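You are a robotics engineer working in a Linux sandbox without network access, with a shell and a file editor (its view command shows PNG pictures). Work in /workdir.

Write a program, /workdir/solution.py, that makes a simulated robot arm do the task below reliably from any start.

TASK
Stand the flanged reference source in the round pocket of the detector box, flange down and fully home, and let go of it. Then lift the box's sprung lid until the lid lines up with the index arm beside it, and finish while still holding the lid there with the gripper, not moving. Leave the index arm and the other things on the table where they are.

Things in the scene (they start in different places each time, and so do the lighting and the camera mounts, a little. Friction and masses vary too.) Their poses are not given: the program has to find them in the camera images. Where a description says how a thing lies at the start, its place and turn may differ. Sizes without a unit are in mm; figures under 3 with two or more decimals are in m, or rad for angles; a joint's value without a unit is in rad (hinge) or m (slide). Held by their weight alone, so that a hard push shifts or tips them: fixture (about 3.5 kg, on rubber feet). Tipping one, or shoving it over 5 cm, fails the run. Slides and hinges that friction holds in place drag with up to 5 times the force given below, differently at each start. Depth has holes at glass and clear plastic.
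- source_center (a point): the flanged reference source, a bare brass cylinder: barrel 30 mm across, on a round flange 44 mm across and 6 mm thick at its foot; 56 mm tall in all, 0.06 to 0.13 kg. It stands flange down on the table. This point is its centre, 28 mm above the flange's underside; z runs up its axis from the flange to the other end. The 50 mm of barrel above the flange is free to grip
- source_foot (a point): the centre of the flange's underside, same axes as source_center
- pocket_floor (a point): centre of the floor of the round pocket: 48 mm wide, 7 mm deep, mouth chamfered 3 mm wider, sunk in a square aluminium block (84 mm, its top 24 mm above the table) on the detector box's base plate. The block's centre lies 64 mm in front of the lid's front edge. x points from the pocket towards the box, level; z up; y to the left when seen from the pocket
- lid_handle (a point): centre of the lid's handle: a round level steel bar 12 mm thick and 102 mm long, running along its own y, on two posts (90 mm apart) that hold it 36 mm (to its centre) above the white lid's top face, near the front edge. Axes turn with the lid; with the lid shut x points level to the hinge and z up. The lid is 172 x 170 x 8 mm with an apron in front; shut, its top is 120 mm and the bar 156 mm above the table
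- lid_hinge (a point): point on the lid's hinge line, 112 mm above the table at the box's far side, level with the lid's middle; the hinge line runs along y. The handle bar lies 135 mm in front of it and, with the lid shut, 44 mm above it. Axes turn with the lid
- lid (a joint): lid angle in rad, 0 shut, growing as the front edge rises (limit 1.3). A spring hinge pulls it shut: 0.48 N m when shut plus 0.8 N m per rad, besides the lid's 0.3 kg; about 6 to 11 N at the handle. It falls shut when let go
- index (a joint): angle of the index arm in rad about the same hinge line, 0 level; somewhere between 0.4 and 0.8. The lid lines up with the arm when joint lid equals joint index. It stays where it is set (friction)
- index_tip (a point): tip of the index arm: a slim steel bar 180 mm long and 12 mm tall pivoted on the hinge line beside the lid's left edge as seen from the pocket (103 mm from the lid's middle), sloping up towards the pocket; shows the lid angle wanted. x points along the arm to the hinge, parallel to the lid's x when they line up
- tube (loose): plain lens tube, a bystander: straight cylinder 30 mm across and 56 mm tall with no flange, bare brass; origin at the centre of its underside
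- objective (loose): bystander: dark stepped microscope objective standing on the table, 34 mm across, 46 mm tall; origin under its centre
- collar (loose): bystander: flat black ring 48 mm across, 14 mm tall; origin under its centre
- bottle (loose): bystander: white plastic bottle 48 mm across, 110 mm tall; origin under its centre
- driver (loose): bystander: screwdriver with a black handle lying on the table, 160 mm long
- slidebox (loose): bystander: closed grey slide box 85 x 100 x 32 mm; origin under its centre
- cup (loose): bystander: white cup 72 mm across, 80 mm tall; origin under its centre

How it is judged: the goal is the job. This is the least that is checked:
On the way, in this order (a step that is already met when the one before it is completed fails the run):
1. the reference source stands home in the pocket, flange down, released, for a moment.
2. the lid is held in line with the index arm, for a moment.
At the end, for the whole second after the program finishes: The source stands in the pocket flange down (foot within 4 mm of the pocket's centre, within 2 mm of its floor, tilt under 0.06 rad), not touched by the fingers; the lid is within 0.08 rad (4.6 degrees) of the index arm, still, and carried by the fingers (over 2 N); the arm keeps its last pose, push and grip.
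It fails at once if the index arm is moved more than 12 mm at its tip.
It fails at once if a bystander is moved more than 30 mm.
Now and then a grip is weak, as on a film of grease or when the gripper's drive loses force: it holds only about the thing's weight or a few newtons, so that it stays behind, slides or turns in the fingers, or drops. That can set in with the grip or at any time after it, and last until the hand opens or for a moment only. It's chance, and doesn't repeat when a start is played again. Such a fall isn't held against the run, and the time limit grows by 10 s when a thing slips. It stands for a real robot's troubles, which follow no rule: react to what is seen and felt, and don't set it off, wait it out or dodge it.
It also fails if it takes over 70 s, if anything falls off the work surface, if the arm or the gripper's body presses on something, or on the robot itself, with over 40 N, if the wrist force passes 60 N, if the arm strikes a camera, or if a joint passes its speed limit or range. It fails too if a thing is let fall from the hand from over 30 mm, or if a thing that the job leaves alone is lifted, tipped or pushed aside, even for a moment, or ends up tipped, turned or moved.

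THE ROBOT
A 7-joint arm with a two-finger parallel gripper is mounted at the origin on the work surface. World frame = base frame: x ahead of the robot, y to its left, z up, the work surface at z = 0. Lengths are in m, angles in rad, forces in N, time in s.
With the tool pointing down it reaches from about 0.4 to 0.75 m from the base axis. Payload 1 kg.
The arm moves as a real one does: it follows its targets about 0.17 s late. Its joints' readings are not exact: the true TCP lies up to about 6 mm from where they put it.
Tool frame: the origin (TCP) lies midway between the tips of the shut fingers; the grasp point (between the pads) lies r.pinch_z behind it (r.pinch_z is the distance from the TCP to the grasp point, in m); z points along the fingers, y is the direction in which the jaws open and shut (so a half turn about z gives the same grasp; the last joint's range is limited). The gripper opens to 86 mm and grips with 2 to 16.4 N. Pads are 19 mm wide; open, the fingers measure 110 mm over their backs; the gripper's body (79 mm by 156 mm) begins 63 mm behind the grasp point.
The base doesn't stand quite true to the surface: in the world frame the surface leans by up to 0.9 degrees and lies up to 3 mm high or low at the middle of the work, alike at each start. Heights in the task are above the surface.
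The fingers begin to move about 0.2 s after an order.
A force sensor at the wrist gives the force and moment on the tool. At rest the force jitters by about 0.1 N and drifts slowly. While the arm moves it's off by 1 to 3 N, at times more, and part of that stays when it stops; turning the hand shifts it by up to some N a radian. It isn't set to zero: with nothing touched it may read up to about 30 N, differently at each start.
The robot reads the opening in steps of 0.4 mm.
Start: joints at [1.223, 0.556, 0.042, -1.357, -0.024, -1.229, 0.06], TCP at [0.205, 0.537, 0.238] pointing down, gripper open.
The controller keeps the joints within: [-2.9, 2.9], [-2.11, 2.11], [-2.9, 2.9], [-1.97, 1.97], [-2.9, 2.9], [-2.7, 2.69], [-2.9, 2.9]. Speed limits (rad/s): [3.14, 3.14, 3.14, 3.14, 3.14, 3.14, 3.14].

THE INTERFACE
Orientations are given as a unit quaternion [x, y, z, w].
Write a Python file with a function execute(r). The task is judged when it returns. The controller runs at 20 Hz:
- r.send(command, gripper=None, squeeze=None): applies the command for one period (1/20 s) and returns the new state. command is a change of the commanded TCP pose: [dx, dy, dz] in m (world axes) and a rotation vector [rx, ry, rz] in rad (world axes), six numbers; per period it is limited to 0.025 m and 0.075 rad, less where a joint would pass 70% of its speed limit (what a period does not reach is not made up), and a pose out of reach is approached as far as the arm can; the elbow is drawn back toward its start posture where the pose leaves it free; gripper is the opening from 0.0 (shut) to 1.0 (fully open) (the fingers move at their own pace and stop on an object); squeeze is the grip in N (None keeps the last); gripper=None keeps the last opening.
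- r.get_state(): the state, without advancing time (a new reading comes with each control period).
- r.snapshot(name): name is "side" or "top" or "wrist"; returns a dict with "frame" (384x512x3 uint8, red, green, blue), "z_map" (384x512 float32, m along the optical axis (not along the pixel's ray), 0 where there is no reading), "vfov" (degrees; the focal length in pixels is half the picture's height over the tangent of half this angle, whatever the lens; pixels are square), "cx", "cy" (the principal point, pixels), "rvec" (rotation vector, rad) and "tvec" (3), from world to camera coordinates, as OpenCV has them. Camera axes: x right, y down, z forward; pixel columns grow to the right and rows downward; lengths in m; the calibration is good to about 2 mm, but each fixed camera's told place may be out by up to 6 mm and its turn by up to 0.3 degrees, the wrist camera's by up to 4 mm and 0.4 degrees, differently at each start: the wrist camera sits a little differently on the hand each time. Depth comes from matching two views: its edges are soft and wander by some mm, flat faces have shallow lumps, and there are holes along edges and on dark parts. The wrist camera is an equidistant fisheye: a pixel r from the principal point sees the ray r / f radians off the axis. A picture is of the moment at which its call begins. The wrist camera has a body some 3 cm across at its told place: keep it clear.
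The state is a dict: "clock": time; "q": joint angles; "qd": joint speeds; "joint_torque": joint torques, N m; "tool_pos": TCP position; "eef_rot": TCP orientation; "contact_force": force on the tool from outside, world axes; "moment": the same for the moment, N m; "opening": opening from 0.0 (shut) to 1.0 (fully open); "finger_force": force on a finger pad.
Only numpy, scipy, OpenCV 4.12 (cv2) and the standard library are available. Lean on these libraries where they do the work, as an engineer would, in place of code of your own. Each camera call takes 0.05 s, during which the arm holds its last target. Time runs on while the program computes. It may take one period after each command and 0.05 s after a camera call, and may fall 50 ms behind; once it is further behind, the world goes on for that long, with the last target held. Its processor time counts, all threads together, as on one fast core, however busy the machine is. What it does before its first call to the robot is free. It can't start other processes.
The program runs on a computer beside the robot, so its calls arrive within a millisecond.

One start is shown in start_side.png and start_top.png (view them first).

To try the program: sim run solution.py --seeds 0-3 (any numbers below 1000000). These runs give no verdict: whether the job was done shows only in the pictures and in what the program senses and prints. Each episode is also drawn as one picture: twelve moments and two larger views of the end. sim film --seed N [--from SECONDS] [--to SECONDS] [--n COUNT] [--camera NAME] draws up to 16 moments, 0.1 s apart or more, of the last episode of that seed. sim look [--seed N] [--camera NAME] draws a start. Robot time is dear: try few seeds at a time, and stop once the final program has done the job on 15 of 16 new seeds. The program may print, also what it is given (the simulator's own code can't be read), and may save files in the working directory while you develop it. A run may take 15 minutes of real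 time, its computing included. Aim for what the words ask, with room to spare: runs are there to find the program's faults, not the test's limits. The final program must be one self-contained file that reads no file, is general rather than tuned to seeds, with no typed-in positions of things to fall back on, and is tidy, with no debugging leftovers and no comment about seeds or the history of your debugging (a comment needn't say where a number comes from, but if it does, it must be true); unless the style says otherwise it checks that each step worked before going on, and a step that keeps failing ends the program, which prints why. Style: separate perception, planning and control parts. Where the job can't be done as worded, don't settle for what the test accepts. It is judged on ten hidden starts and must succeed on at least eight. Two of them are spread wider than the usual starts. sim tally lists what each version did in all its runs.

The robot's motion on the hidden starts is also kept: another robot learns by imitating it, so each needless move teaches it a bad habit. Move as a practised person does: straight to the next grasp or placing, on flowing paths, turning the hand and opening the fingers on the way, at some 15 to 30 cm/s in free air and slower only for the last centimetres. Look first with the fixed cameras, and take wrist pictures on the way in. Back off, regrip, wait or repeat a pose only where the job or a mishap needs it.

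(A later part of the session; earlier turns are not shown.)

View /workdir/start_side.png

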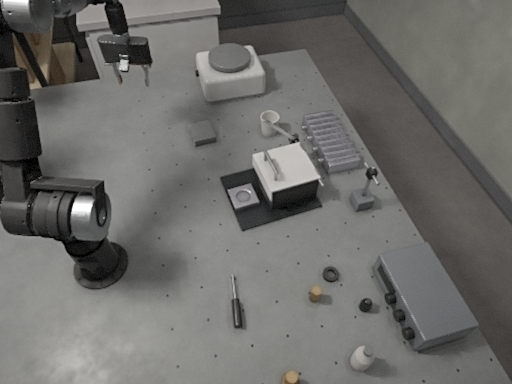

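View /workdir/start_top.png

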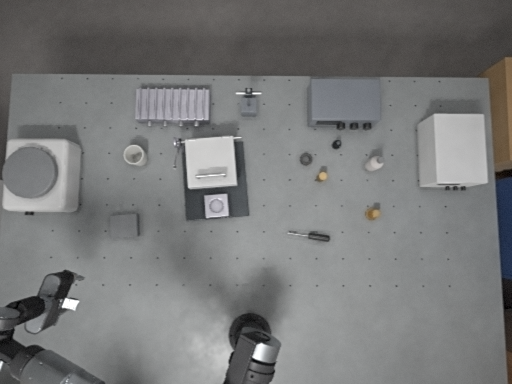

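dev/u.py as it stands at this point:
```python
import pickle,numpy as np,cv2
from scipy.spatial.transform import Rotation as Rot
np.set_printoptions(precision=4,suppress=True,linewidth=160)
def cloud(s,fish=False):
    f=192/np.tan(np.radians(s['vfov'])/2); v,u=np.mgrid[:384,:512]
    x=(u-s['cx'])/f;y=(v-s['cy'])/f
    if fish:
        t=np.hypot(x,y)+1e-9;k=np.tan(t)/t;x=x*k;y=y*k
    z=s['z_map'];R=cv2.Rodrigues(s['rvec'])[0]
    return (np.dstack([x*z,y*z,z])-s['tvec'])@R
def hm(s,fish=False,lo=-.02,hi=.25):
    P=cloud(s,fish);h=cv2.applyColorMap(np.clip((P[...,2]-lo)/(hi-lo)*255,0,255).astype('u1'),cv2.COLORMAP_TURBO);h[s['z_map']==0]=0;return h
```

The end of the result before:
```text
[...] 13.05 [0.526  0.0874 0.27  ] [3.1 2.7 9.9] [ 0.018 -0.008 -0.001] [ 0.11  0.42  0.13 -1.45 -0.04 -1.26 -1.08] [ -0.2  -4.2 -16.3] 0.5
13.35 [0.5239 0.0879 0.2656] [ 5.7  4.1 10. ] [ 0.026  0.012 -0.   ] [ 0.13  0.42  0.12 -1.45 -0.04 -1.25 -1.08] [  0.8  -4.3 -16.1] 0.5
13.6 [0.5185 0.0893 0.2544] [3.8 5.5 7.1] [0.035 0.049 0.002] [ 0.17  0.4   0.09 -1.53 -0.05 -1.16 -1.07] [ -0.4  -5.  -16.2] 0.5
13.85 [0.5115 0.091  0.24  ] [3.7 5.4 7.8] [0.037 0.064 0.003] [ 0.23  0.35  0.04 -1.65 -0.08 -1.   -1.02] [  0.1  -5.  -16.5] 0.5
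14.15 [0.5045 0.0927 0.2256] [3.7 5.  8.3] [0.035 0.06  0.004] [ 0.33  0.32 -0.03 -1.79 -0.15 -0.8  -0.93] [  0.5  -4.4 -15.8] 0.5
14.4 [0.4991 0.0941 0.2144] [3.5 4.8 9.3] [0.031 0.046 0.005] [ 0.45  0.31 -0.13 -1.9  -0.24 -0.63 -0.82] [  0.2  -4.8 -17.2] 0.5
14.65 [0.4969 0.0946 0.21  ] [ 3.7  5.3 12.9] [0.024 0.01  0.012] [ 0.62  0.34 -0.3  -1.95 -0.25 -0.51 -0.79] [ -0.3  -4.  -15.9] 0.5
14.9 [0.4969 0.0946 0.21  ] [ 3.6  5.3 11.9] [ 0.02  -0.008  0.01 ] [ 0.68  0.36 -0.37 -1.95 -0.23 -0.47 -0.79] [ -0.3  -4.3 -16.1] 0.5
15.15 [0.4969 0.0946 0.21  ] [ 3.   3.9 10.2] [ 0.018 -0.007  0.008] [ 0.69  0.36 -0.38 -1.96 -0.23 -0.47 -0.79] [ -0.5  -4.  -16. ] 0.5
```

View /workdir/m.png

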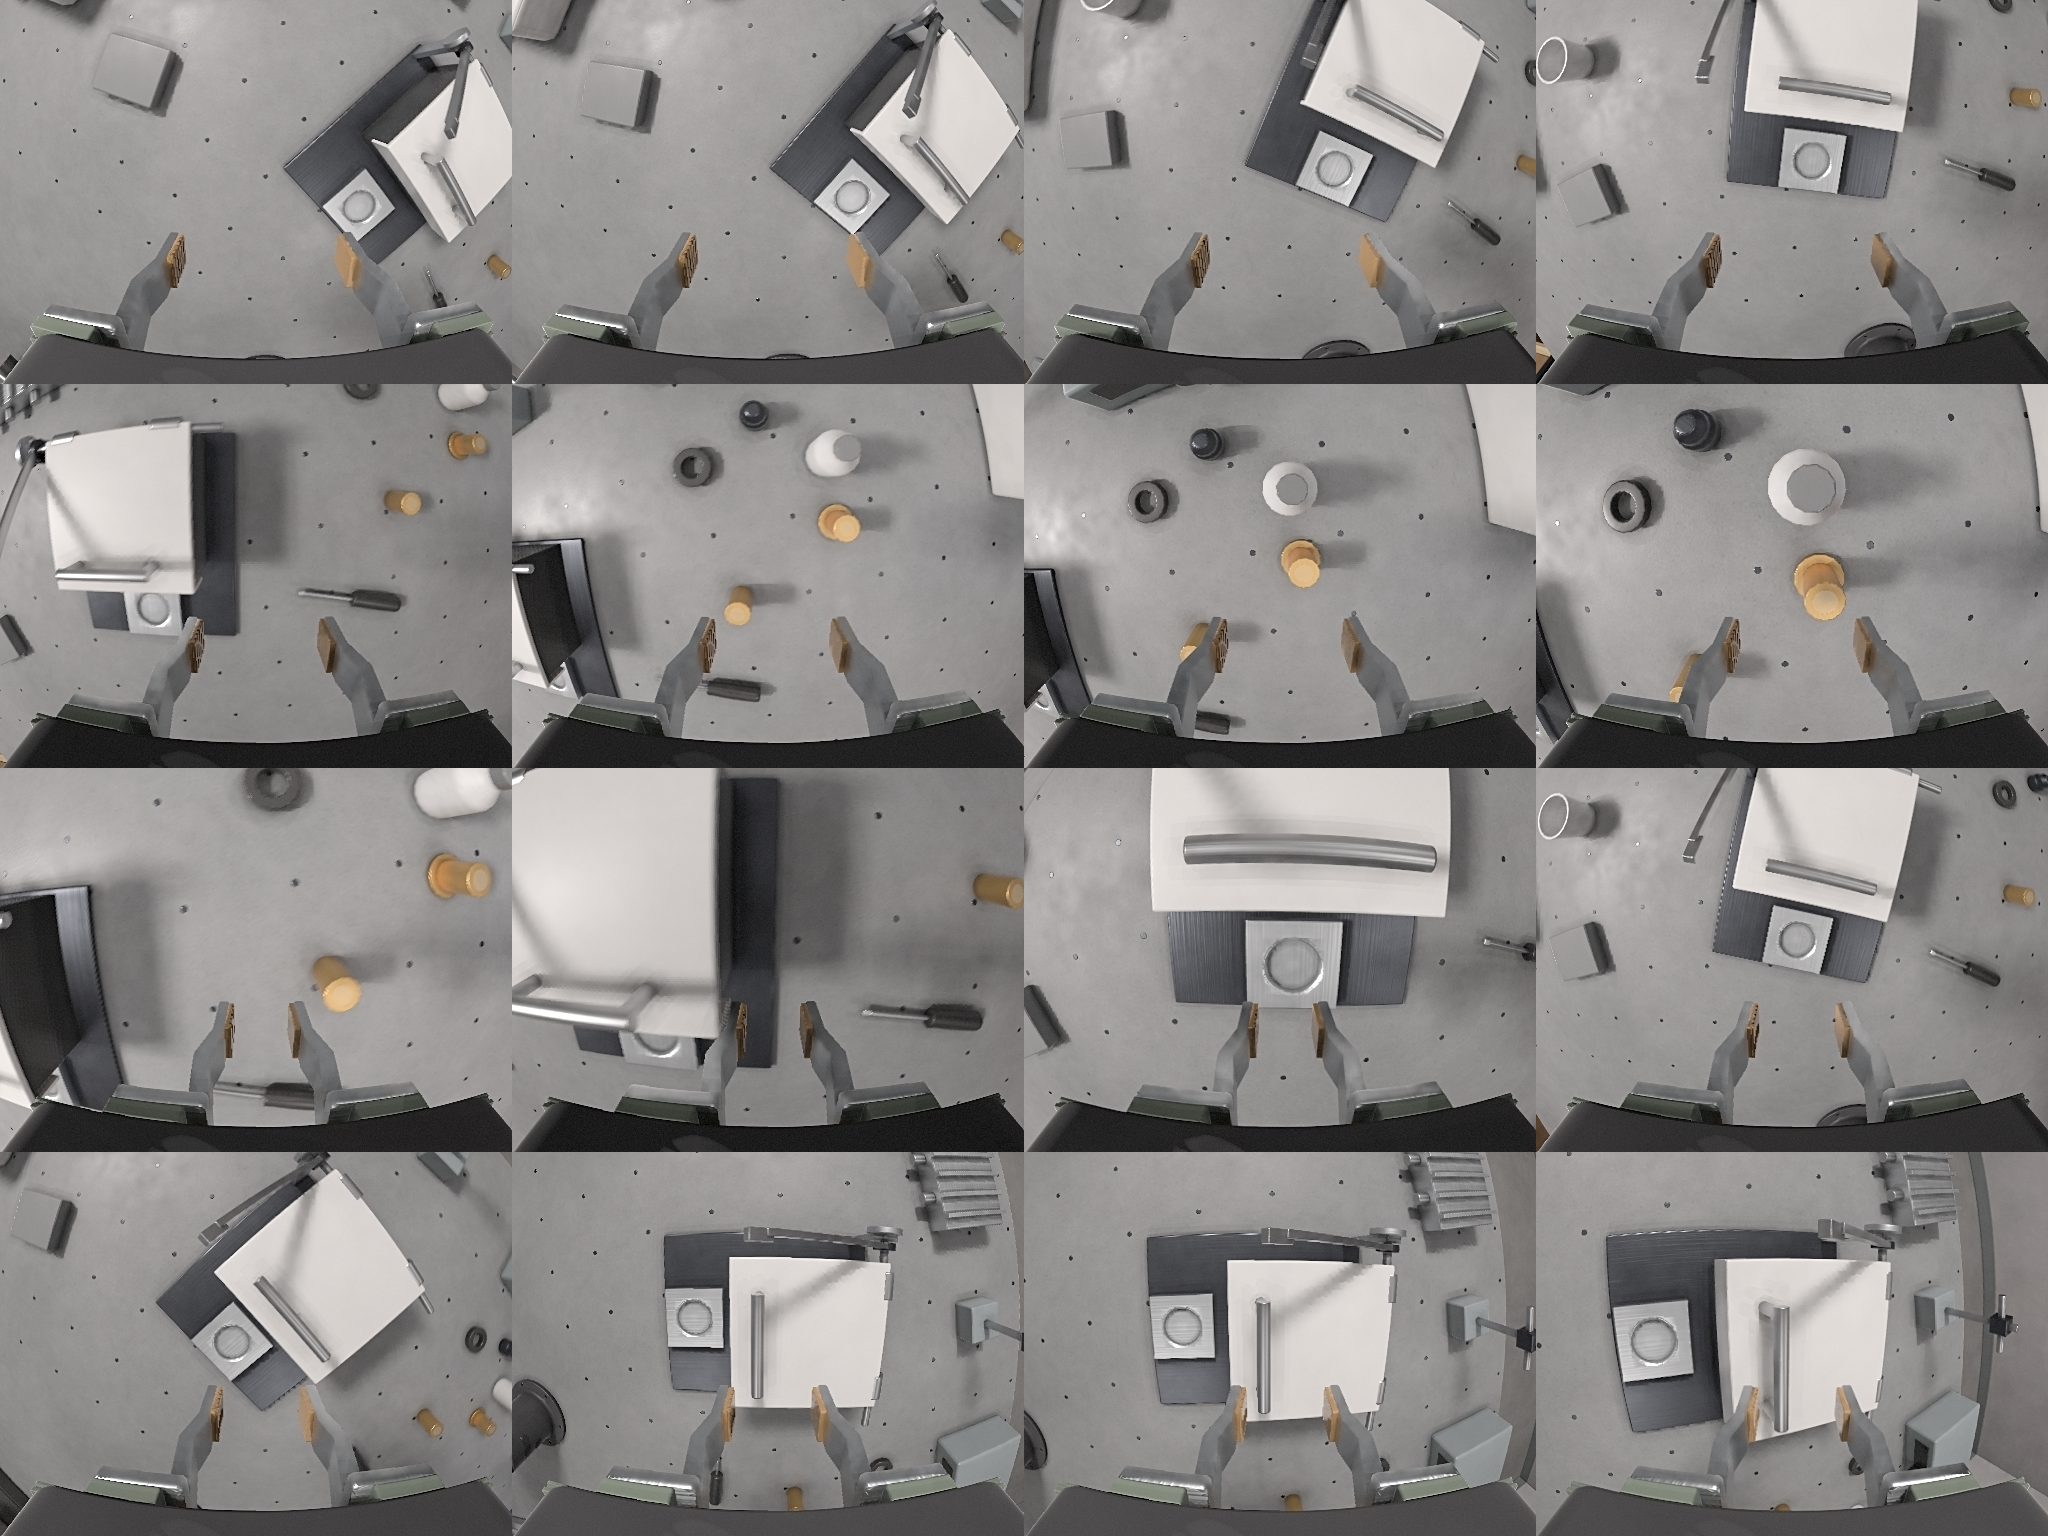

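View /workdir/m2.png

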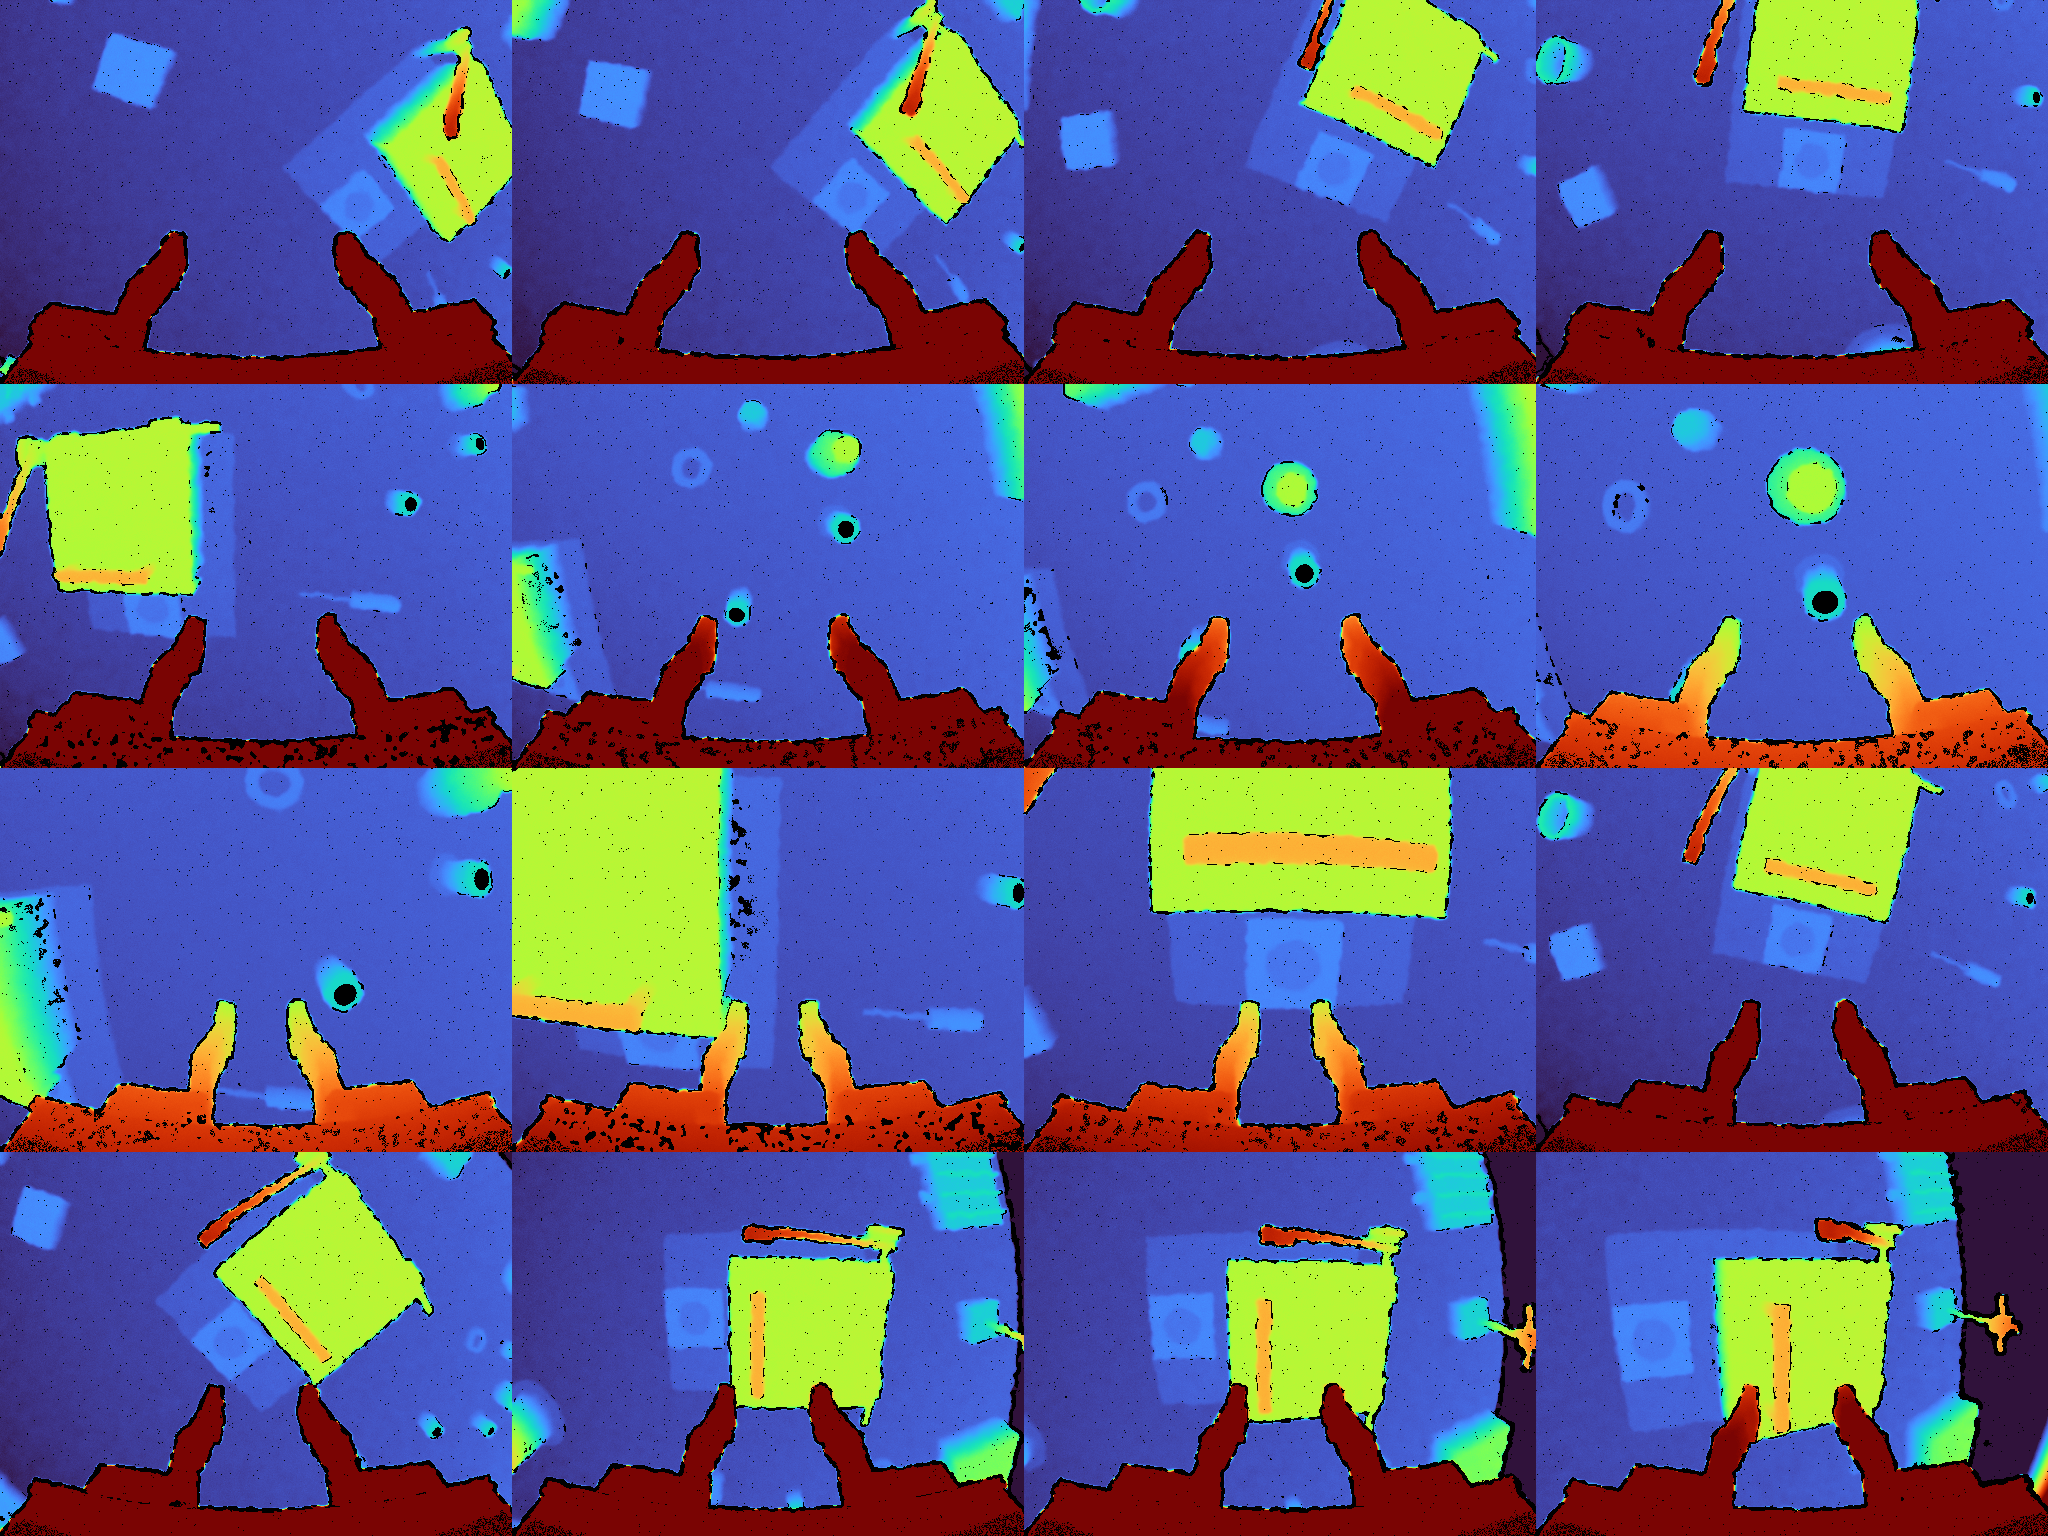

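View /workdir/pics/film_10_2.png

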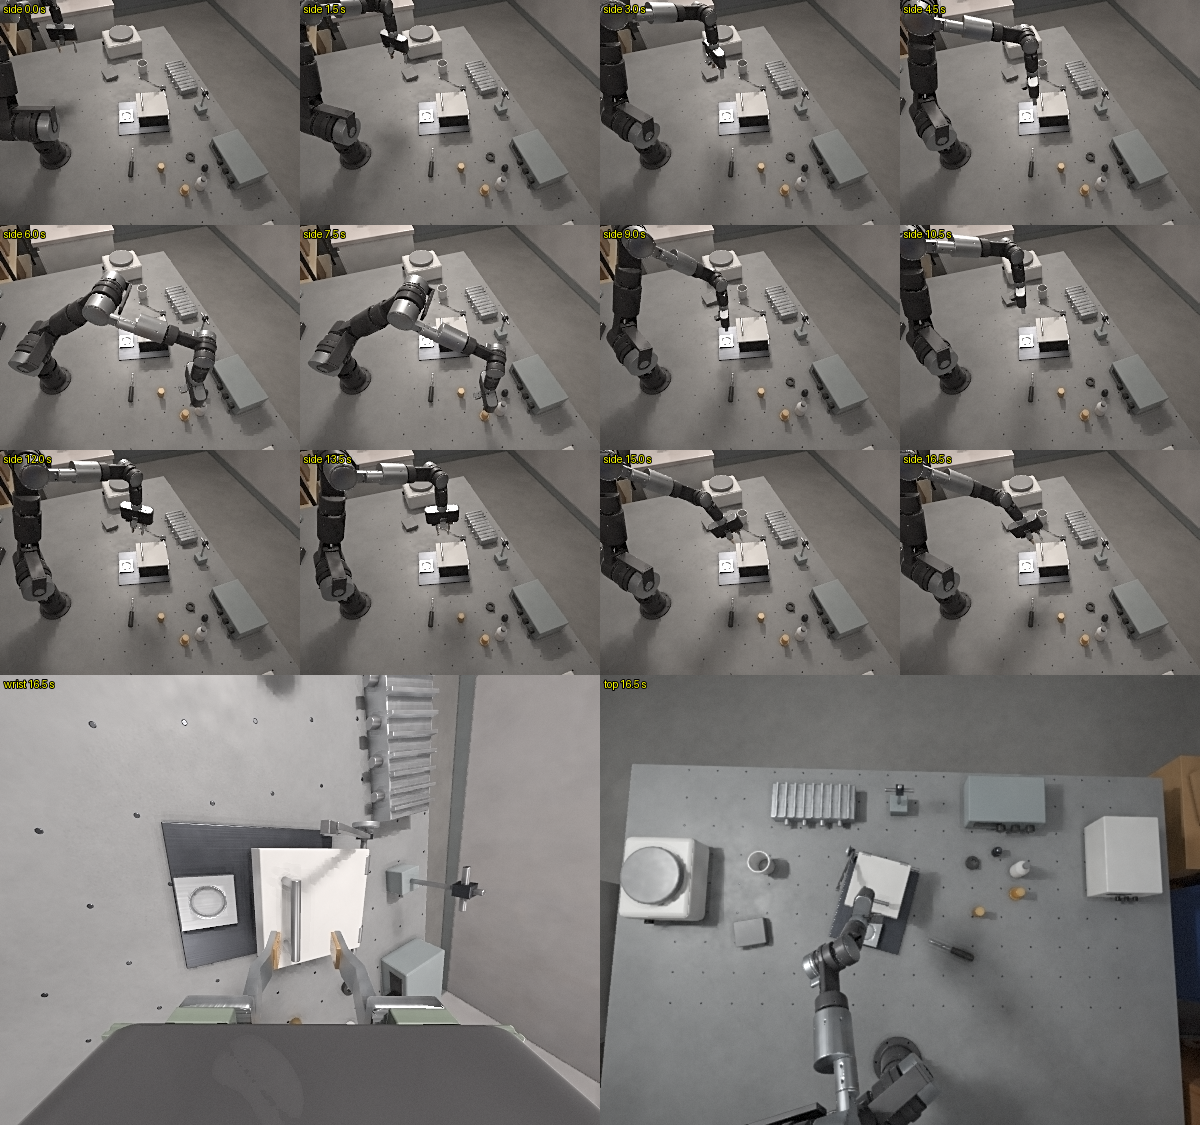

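```bash
cd /workdir/dev; cat > a.py <<'E'
from u import *
from scipy.optimize import least_squares
D=[pickle.load(open(f'e{i}.pkl','rb')) for i in (2,3)]
S=[l[2] for d in D for l in d['log'][::3]]
import itertools
for sg in itertools.product((1,-1),repeat=3):
  A=[];b=[];E=[]
  for s in S:
    q=s['q']*[1,1,sg[0],-1,sg[1],-1,sg[2]];R=np.eye(3);row=[]
    for a,x in zip('zyzyzyz',q): R=R@Rot.from_euler(a,x).as_matrix();row.append(R)
    A.append(np.hstack(row));b.append(s['tool_pos']);E.append(R.T@Rot.from_quat(s['eef_rot']).as_matrix())
  A=np.vstack(A);b=np.hstack(b);x=np.linalg.lstsq(A,b,rcond=1e-6)[0]
  if np.std(E,0).max()<.01: print(sg,np.std(E,0).max(),E[0],(A@x-b).std(),x.reshape(7,3))
def scat(P,ax,c,sc,col,n=700):
  im=np.zeros((n,n,3),'u1');u=((P[:,ax[0]]-c[0])*sc+n/2).astype(int);v=(-(P[:,ax[1]]-c[1])*sc+n/2).astype(int);k=(u>=0)&(u<n)&(v>=0)&(v<n)
  for g in np.arange(-.4,.4,.02):
    cc=(0,0,160) if abs(g)<1e-6 else (50,50,50)
    cv2.line(im,(int((g-c[0])*sc+n/2),0),(int((g-c[0])*sc+n/2),n),cc);cv2.line(im,(0,int(-(g-c[1])*sc+n/2)),(n,int(-(g-c[1])*sc+n/2)),cc)
  im[v[k],u[k]]=np.clip(col[k].astype(int)+60,0,255);return im
o=[]
for d in D:
 for i,(st,s) in enumerate(d['pics']):
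  P=cloud(s,True);ok=s['z_map']>0;T=Rot.from_quat(st['eef_rot']).as_matrix();Q=(P-st['tool_pos'])@T
  R=cv2.Rodrigues(s['rvec'])[0]
  out=[]
  for lo,hi in((.02,.035),(.11,.135),(.15,.175)):
    m=cv2.morphologyEx((ok&(P[...,2]>lo)&(P[...,2]<hi)&(abs(P[...,1]-.07)<.17)&((Q[...,2]>.01)|(Q[...,0]>.05))).astype('u1'),cv2.MORPH_OPEN,np.ones((7,7)))
    k,l,sa,_=cv2.connectedComponentsWithStats(m)
    if k<2: continue
    p=P[l==1+np.argmax(sa[1:,4])];c,wh,a=cv2.minAreaRect(p[:,:2].astype('f4'));out.append(np.r_[c,np.median(p[:,2]),wh,(a+45)%90-45])
  print(i,T.T@(-R.T@s['tvec']-st['tool_pos']),*out)
  if d is D[0] and i in(0,10):
    o+=[scat(Q[ok]*[1,1,-1],a,(0,.04),3500,s['frame'][ok][:,::-1]) for a in ((1,2),(0,2))][:2-(i>0)]
  if d is D[0] and i==13:
    B=(P[ok]-[*out[2][:2],0])@Rot.from_euler('z',out[1][5],degrees=True).as_matrix();col=s['frame'][ok][:,::-1];k=abs(B[:,1])<.13
    o+=[scat(B,(0,1),(0,0),2000,col),scat(B[k],(0,2),(0,.12),2000,col[k]),scat(B[k],(1,2),(0,.12),2000,col[k])]
cv2.imwrite('../m.png',np.vstack([np.hstack(o[:3]),np.hstack(o[3:])]))
for i in range(8):
  d=pickle.load(open(f's{i}.pkl','rb'));s=d['wrist'];st=d['state'];Q=(cloud(s,True)-st['tool_pos'])@Rot.from_quat(st['eef_rot']).as_matrix()
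  m=(cv2.inRange(cv2.cvtColor(s['frame'],cv2.COLOR_RGB2HSV),(5,55,20),(30,255,255))>0)&(s['z_map']>0)&(abs(Q[...,2])<.04)
  f=(s['z_map']>0)&(abs(Q[...,2]+.01)<.02)
  print([ (np.median(Q[m&(Q[...,1]*g>0)],0),int((m&(Q[...,1]*g>0)).sum())) for g in(1,-1)])
E
python3 a.py
```

View /workdir/m.png

```text
(1, 1, 1) 2.498001805406602e-16 [[-1. -0.  0.]
 [-0. -1. -0.]
 [-0. -0.  1.]] 3.235591152398094e-16 [[ 0.      0.0471  0.2822]
 [-0.      0.0471  0.2266]
 [ 0.     -0.0363  0.2266]
 [ 0.     -0.0363  0.1759]
 [-0.     -0.023   0.1759]
 [ 0.     -0.023   0.1546]
 [ 0.      0.      0.1546]]
0 [ 0.078  -0.0034 -0.1459] [  0.4234   0.1016   0.0249   0.0905   0.0854 -13.0657] [  0.5728   0.0619   0.1239   0.1924   0.1882 -14.8652] [  0.5189   0.0941   0.1634   0.0754   0.0161 -13.406 ]
1 [ 0.0779 -0.0034 -0.1459] [  0.4228   0.1028   0.0249   0.0879   0.0843 -14.2222] [  0.5715   0.063    0.124    0.1848   0.1858 -15.5177] [  0.5089   0.0609   0.1637   0.0602   0.0133 -14.9251]
2 [ 0.0779 -0.0034 -0.1459] [  0.4218   0.1033   0.025    0.0882   0.0859 -15.0193] [  0.5714   0.0609   0.1238   0.1781   0.1837 -14.0457] [  0.513    0.077    0.1637   0.1043   0.0148 -15.3214]
3 [ 0.0779 -0.0034 -0.1459] [  0.4204   0.1039   0.0249   0.0846   0.0855 -15.121 ] [  0.5557   0.0688   0.1235   0.1763   0.152  -14.1824] [  0.5093   0.0694   0.1637   0.0816   0.0124 -15.2313]
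4 [ 0.078  -0.0034 -0.1459] [0.4046 0.1053 0.0236 0.0609 0.0928 2.3595] [  0.5741   0.0826   0.123    0.2525   0.1828 -16.3245] [  0.5133   0.0925   0.1625   0.0909   0.0139 -15.6188]
5 [ 0.078  -0.0034 -0.1459] [  0.3994   0.0768   0.0215   0.0193   0.0391 -35.8341] [  0.5378  -0.0055   0.1202   0.0632   0.1936 -34.8869]
6 [ 0.0779 -0.0034 -0.1459] [  0.5857  -0.0182   0.0279   0.0073   0.0151 -23.2137]
7 [ 0.0779 -0.0034 -0.1459] [  0.4245   0.0685   0.022    0.0071   0.0271 -44.8941]
8 [ 0.0779 -0.0034 -0.1459] [  0.4092   0.0731   0.0233   0.0191   0.0439 -35.2982] [  0.6167  -0.058    0.12     0.013    0.005  -17.7855]
9 [ 0.0779 -0.0034 -0.1459] [  0.4022   0.1111   0.0242   0.0839   0.0485 -12.7701] [  0.6017   0.0505   0.124    0.1541   0.1143 -13.7751]
10 [ 0.0779 -0.0034 -0.1459] [  0.4208   0.1047   0.0255   0.0875   0.0854 -14.1178] [  0.5259   0.0774   0.1233   0.1815   0.0942 -14.5558] [  0.5112   0.0802   0.1643   0.1141   0.0135 -14.6408]
11 [ 0.078  -0.0034 -0.1459] [  0.4222   0.1037   0.0247   0.085    0.0867 -14.2935] [  0.5703   0.0646   0.1235   0.1773   0.1822 -14.2215] [  0.5077   0.0656   0.1638   0.0717   0.0127 -13.6529]
12 [ 0.0779 -0.0034 -0.1459] [  0.4249   0.1022   0.0245   0.0856   0.0877 -15.1383] [  0.5718   0.0631   0.1236   0.1786   0.1826 -13.8558] [  0.5128   0.0771   0.1633   0.0997   0.0121 -14.7732]
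13 [ 0.0779 -0.0034 -0.1459] [  0.4267   0.1019   0.024    0.0845   0.0823 -15.1012] [  0.5734   0.061    0.1232   0.1782   0.1813 -13.8611] [  0.5162   0.0795   0.1628   0.1061   0.0123 -14.0409]
14 [ 0.0779 -0.0034 -0.1459] [  0.4262   0.1024   0.0246   0.0858   0.0843 -14.6524] [  0.5755   0.0635   0.1238   0.1794   0.182  -13.2126] [  0.5177   0.0818   0.1637   0.1009   0.0128 -14.5444]
15 [ 0.0779 -0.0034 -0.1459] [  0.4256   0.1025   0.0257   0.0867   0.0846 -14.8952] [  0.5767   0.0635   0.1246   0.1824   0.1898 -15.0146] [  0.5167   0.0763   0.1643   0.1116   0.0164 -14.1992]
0 [ 0.0779 -0.0034 -0.1459] [0.4581 0.0328 0.0281 0.0898 0.0961 2.5509] [ 0.6219  0.0602  0.1264  0.1935  0.1215 38.7718] [0.5527 0.0493 0.1656 0.0144 0.0891 2.3316]
1 [ 0.0779 -0.0034 -0.1459] [0.4581 0.0331 0.0283 0.0891 0.0922 2.753 ] [0.6117 0.0411 0.1266 0.1821 0.1927 2.3073] [0.551  0.0746 0.1658 0.0141 0.0358 2.6652]
2 [ 0.0779 -0.0034 -0.1459] [0.4571 0.0329 0.0287 0.087  0.0923 2.2735] [0.6133 0.0364 0.1269 0.1848 0.1837 2.5297] [0.5526 0.0372 0.1667 0.0152 0.1097 2.6324]
3 [ 0.0779 -0.0034 -0.1459] [0.4566 0.034  0.0291 0.0874 0.0877 3.1089] [0.5878 0.0389 0.1271 0.1346 0.1763 3.803 ] [0.5516 0.0385 0.1672 0.0139 0.1044 2.3837]
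4 [ 0.0779 -0.0034 -0.1459] [0.4568 0.0353 0.029  0.0877 0.0885 3.7054] [0.5894 0.0445 0.1273 0.1382 0.1791 1.1611] [0.5514 0.0437 0.1673 0.0131 0.1088 2.3745]
5 [ 0.0779 -0.0034 -0.1459] [0.4566 0.0369 0.029  0.0881 0.0933 2.5683] [0.5998 0.0488 0.1271 0.1601 0.1874 2.8178] [0.5514 0.0439 0.1673 0.0138 0.1126 2.7501]
6 [ 0.0779 -0.0034 -0.1459] [0.4562 0.0367 0.029  0.0872 0.0924 2.1669] [ 0.5902  0.0165  0.1272  0.1307  0.146  -1.2525] [0.5521 0.0148 0.1674 0.0128 0.0571 0.3876]
7 [ 0.0779 -0.0034 -0.1459] [0.4561 0.0375 0.0289 0.0919 0.0953 3.4478] [ 0.5732 -0.0246  0.127   0.0501  0.1004 -1.3186]
8 [ 0.0779 -0.0034 -0.1459] [0.4561 0.0361 0.0292 0.0899 0.0923 2.0946] [ 0.5622  0.0186  0.127   0.1402  0.1037 -6.5092] [0.5527 0.0157 0.1674 0.0139 0.0588 2.411 ]
9 [ 0.0779 -0.0034 -0.1459] [0.4555 0.036  0.0292 0.0891 0.0895 2.6776] [0.5693 0.0438 0.1267 0.1015 0.1851 2.1707] [0.5516 0.0463 0.1675 0.0142 0.1178 2.5271]
10 [ 0.0779 -0.0034 -0.1459] [0.4562 0.0343 0.0292 0.0877 0.0887 3.7245] [0.5594 0.0373 0.1265 0.0829 0.185  3.7773] [0.5521 0.0386 0.1674 0.0145 0.1168 2.5134]
11 [ 0.0779 -0.0034 -0.1459] [0.4575 0.0341 0.0289 0.0877 0.0871 1.5914] [0.6086 0.0402 0.1272 0.1776 0.1797 2.3726] [0.5517 0.0405 0.1672 0.013  0.1034 2.5368]
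12 [ 0.0779 -0.0034 -0.1459] [0.4572 0.0333 0.0289 0.0898 0.0904 3.5371] [0.6116 0.0405 0.1271 0.184  0.1797 2.7796] [0.5517 0.0393 0.1671 0.0128 0.1039 2.2594]
13 [ 0.0779 -0.0034 -0.1459] [0.458  0.0334 0.0286 0.0888 0.0888 2.349 ] [0.6123 0.0404 0.1269 0.1808 0.1748 2.7065] [0.5529 0.0336 0.167  0.0123 0.1025 2.3356]
14 [ 0.0779 -0.0034 -0.1459] [0.4571 0.0344 0.029  0.088  0.0901 2.974 ] [0.6125 0.0361 0.1272 0.1807 0.1837 3.5408] [0.5532 0.0361 0.1675 0.0128 0.1114 2.3264]
15 [ 0.078  -0.0034 -0.1459] [0.4566 0.0326 0.0295 0.0875 0.0917 2.1376] [0.6131 0.0455 0.1275 0.189  0.1938 3.467 ] [0.5546 0.0376 0.1675 0.0192 0.1094 2.5861]
[(array([ 0.0006,  0.0456, -0.0259]), 878), (array([ 0.0018, -0.0408, -0.0264]), 607)]
[(array([ 0.0054,  0.0419, -0.0278]), 286), (array([ 0.0026, -0.0447, -0.0269]), 542)]
[(array([-0.0005,  0.0454, -0.0253]), 821), (array([-0.0004, -0.0423, -0.0243]), 756)]
[(array([ 0.0041,  0.0447, -0.0281]), 698), (array([ 0.0031, -0.042 , -0.0252]), 747)]
[(array([ 0.0028,  0.0445, -0.0192]), 622), (array([ 0.0066, -0.0423, -0.0247]), 304)]
[(array([ 0.0046,  0.0461, -0.0219]), 876), (array([ 0.0051, -0.0418, -0.0214]), 677)]
[(array([ 0.0023,  0.0456, -0.0269]), 791), (array([ 0.0027, -0.041 , -0.0272]), 630)]
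[(array([ 0.0063,  0.0442, -0.0289]), 353), (array([ 0.0019, -0.0433, -0.0233]), 678)]
```

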